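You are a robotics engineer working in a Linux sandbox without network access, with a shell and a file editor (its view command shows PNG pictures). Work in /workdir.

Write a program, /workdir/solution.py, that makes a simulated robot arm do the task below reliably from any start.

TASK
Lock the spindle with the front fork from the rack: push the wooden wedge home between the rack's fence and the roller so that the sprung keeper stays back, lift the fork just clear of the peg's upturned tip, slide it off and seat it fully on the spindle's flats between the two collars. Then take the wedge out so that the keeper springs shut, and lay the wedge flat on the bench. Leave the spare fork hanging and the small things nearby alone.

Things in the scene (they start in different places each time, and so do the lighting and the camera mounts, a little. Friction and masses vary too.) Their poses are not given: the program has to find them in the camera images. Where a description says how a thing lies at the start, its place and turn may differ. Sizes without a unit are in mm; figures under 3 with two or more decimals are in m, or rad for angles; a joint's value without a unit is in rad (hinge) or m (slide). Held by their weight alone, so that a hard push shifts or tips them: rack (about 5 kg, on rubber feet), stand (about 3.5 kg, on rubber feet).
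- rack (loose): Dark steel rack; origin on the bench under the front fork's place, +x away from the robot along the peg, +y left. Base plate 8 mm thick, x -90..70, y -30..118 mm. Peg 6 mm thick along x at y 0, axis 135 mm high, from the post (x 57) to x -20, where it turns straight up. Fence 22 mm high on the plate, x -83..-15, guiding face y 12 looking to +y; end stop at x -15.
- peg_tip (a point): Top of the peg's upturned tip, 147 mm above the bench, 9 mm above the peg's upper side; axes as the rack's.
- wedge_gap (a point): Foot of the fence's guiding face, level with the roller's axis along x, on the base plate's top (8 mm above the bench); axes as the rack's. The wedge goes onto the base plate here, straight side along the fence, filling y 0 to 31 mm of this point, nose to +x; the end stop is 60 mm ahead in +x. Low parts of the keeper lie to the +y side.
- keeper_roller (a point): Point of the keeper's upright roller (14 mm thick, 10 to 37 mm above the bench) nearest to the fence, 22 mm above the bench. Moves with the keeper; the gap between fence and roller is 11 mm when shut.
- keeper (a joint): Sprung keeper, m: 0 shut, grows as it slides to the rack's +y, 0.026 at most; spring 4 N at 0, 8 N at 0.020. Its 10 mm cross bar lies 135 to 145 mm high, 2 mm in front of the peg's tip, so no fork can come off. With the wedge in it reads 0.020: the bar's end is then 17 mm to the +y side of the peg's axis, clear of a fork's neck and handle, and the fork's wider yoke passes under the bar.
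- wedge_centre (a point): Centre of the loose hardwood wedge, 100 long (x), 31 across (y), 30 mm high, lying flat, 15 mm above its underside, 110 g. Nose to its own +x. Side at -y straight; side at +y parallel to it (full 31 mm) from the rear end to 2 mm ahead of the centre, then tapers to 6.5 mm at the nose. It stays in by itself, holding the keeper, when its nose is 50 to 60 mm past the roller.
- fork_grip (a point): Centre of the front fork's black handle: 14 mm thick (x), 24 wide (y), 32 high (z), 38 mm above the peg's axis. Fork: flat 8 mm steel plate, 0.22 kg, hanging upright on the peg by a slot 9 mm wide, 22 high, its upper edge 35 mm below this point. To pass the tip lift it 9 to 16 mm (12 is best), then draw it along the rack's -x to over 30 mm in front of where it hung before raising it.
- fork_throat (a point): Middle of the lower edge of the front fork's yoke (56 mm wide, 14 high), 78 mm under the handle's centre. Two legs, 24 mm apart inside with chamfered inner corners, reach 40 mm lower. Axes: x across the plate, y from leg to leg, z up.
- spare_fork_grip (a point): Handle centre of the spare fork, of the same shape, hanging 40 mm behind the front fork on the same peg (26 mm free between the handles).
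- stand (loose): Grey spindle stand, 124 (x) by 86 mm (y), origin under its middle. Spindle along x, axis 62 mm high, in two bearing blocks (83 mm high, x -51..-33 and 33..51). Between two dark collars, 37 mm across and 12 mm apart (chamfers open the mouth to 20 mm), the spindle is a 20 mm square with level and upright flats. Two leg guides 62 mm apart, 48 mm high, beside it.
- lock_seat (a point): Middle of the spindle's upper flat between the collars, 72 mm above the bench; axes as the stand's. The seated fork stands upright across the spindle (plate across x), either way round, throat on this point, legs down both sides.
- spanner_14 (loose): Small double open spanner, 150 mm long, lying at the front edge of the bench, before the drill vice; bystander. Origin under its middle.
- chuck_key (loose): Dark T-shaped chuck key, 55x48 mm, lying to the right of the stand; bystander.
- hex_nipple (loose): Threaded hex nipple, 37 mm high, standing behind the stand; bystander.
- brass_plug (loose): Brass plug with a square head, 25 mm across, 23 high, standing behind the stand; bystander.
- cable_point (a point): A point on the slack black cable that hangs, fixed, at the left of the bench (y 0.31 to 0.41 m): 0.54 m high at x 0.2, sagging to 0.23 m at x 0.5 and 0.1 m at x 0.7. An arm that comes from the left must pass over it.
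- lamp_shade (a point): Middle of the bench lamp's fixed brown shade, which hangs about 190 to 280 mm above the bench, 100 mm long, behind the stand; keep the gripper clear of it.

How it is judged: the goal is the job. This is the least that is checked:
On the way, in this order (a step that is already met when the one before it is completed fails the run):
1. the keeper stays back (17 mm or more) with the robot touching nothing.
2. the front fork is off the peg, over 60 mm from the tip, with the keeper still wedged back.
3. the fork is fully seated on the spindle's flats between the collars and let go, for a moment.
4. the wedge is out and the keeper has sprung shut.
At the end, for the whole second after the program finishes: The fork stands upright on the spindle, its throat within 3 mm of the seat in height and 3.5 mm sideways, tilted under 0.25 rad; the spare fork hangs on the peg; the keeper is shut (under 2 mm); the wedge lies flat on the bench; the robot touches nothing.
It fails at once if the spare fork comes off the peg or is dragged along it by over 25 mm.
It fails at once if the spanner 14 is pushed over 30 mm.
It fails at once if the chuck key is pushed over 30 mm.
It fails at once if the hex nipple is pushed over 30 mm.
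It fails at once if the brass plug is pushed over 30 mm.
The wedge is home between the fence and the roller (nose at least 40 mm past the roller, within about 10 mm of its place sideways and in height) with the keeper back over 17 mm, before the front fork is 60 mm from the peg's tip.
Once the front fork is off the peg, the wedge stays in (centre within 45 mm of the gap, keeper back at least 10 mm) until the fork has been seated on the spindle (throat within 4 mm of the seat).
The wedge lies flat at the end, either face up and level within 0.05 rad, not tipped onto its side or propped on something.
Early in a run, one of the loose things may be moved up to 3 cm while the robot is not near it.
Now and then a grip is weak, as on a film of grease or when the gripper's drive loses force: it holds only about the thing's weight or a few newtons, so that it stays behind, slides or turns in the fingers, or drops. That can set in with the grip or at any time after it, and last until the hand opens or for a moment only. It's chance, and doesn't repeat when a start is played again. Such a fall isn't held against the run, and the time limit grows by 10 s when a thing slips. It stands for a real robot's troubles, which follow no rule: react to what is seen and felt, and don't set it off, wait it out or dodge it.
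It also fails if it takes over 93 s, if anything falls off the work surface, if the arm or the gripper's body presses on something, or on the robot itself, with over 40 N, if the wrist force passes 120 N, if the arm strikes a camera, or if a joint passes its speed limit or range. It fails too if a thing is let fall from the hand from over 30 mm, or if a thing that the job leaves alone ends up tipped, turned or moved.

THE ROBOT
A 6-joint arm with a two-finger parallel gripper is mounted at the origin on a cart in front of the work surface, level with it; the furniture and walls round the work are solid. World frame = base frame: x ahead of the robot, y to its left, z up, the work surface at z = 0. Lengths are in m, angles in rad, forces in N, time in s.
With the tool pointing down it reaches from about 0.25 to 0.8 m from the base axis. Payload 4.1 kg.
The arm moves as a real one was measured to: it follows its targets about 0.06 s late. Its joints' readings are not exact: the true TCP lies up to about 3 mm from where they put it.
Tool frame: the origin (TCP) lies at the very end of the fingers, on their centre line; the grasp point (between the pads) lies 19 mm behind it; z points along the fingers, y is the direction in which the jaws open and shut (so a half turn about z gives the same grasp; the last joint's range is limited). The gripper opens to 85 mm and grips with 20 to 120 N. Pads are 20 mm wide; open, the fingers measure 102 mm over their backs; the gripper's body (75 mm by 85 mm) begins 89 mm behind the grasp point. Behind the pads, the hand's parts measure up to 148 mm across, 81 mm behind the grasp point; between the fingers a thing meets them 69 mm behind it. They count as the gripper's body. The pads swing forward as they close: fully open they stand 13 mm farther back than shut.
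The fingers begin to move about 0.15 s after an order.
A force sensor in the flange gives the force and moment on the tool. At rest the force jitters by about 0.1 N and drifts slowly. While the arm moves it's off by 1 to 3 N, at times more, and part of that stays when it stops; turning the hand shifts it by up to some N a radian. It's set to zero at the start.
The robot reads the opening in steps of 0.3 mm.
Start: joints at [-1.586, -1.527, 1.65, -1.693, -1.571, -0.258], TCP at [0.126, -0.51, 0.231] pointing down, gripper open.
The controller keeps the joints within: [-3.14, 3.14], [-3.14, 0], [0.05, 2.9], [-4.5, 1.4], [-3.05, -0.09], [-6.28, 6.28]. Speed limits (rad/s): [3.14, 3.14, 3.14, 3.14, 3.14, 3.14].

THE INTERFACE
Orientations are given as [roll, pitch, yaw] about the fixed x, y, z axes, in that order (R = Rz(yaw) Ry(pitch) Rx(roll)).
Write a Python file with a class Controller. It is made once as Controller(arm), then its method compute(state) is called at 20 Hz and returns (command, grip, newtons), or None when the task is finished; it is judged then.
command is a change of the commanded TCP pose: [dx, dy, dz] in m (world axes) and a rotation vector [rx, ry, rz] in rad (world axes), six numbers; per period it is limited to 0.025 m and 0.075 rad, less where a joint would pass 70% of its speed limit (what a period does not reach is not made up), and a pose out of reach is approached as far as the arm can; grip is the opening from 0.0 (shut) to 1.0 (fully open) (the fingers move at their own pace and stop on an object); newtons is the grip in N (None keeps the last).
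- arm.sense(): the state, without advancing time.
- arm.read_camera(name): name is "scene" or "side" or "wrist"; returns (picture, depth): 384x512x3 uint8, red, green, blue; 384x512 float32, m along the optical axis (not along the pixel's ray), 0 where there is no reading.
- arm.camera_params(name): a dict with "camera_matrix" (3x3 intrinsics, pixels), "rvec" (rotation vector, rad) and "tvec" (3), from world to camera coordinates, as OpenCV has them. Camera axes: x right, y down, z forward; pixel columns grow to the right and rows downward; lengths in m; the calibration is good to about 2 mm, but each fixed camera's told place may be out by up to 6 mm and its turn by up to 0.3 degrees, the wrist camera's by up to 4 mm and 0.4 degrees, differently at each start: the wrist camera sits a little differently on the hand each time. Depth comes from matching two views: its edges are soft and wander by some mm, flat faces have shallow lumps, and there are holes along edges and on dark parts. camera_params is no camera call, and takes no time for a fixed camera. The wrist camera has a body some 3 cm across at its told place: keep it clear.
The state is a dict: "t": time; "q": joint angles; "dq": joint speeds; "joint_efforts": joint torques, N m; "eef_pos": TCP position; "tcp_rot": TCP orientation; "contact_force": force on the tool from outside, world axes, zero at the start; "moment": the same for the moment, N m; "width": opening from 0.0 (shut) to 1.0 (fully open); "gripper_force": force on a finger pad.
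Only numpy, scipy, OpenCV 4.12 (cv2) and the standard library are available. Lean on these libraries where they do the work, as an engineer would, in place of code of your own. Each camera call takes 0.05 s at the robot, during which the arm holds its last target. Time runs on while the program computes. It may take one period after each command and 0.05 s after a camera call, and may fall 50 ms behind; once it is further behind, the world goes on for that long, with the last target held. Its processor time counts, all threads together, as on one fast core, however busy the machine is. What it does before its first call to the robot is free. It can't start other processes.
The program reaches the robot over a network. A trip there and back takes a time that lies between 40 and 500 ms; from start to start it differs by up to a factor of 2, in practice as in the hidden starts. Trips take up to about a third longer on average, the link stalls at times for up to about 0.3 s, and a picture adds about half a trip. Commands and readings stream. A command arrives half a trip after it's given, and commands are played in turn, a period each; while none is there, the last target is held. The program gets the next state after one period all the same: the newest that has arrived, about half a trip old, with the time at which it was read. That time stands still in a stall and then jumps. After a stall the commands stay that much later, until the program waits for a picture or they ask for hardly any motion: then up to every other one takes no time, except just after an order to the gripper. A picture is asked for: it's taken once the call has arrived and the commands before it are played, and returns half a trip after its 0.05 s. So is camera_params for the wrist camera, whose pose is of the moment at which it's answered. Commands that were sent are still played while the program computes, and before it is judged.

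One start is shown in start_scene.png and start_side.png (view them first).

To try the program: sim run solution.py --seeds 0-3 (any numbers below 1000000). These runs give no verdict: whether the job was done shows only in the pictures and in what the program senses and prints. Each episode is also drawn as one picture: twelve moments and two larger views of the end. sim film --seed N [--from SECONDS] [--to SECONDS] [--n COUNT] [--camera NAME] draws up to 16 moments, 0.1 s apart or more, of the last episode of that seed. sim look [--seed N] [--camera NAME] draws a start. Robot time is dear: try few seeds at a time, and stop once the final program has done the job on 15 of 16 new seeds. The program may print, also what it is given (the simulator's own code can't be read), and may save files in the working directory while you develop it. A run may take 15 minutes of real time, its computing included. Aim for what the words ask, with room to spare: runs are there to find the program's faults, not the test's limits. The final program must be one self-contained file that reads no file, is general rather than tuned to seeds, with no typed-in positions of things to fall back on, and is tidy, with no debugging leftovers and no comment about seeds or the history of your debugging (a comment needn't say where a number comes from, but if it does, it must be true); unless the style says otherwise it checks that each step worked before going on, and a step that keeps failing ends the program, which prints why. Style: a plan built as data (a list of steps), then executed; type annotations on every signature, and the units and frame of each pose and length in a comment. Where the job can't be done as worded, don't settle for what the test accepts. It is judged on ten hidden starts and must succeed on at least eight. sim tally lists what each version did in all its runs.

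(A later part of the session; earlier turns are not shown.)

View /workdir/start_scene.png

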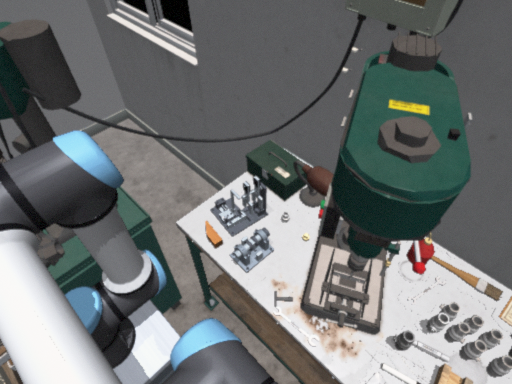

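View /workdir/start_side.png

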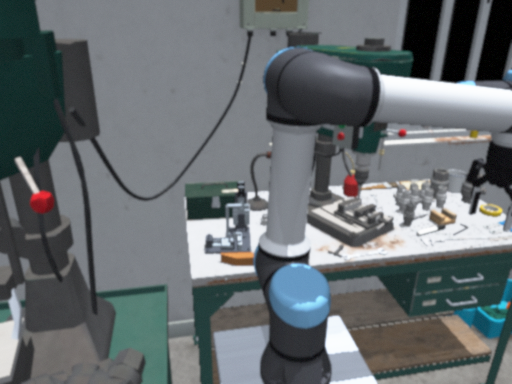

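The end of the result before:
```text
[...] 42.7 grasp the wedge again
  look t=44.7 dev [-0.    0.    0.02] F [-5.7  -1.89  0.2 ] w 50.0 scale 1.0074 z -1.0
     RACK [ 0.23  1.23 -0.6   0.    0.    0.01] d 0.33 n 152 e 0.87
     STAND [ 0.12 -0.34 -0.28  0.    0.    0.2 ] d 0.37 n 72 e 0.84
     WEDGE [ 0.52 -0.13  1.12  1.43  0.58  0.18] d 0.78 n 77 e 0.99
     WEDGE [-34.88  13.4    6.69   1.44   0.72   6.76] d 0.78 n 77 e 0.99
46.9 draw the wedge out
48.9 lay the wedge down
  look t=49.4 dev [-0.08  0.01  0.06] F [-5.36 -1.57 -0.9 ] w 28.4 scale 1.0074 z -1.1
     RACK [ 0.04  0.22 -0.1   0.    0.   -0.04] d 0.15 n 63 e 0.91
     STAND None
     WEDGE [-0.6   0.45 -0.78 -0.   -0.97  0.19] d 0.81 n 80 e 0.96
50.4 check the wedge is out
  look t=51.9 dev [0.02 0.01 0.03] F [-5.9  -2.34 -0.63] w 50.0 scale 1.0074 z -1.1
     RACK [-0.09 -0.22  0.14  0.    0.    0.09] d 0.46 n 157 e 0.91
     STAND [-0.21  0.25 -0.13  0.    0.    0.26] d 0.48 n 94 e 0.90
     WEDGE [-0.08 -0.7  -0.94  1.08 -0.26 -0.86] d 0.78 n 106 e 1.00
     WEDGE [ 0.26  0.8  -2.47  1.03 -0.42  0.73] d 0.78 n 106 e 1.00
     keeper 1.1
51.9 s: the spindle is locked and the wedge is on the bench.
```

View /workdir/pics/a.png

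View /workdir/pics/b.png

View /workdir/pics/film_6_0.png

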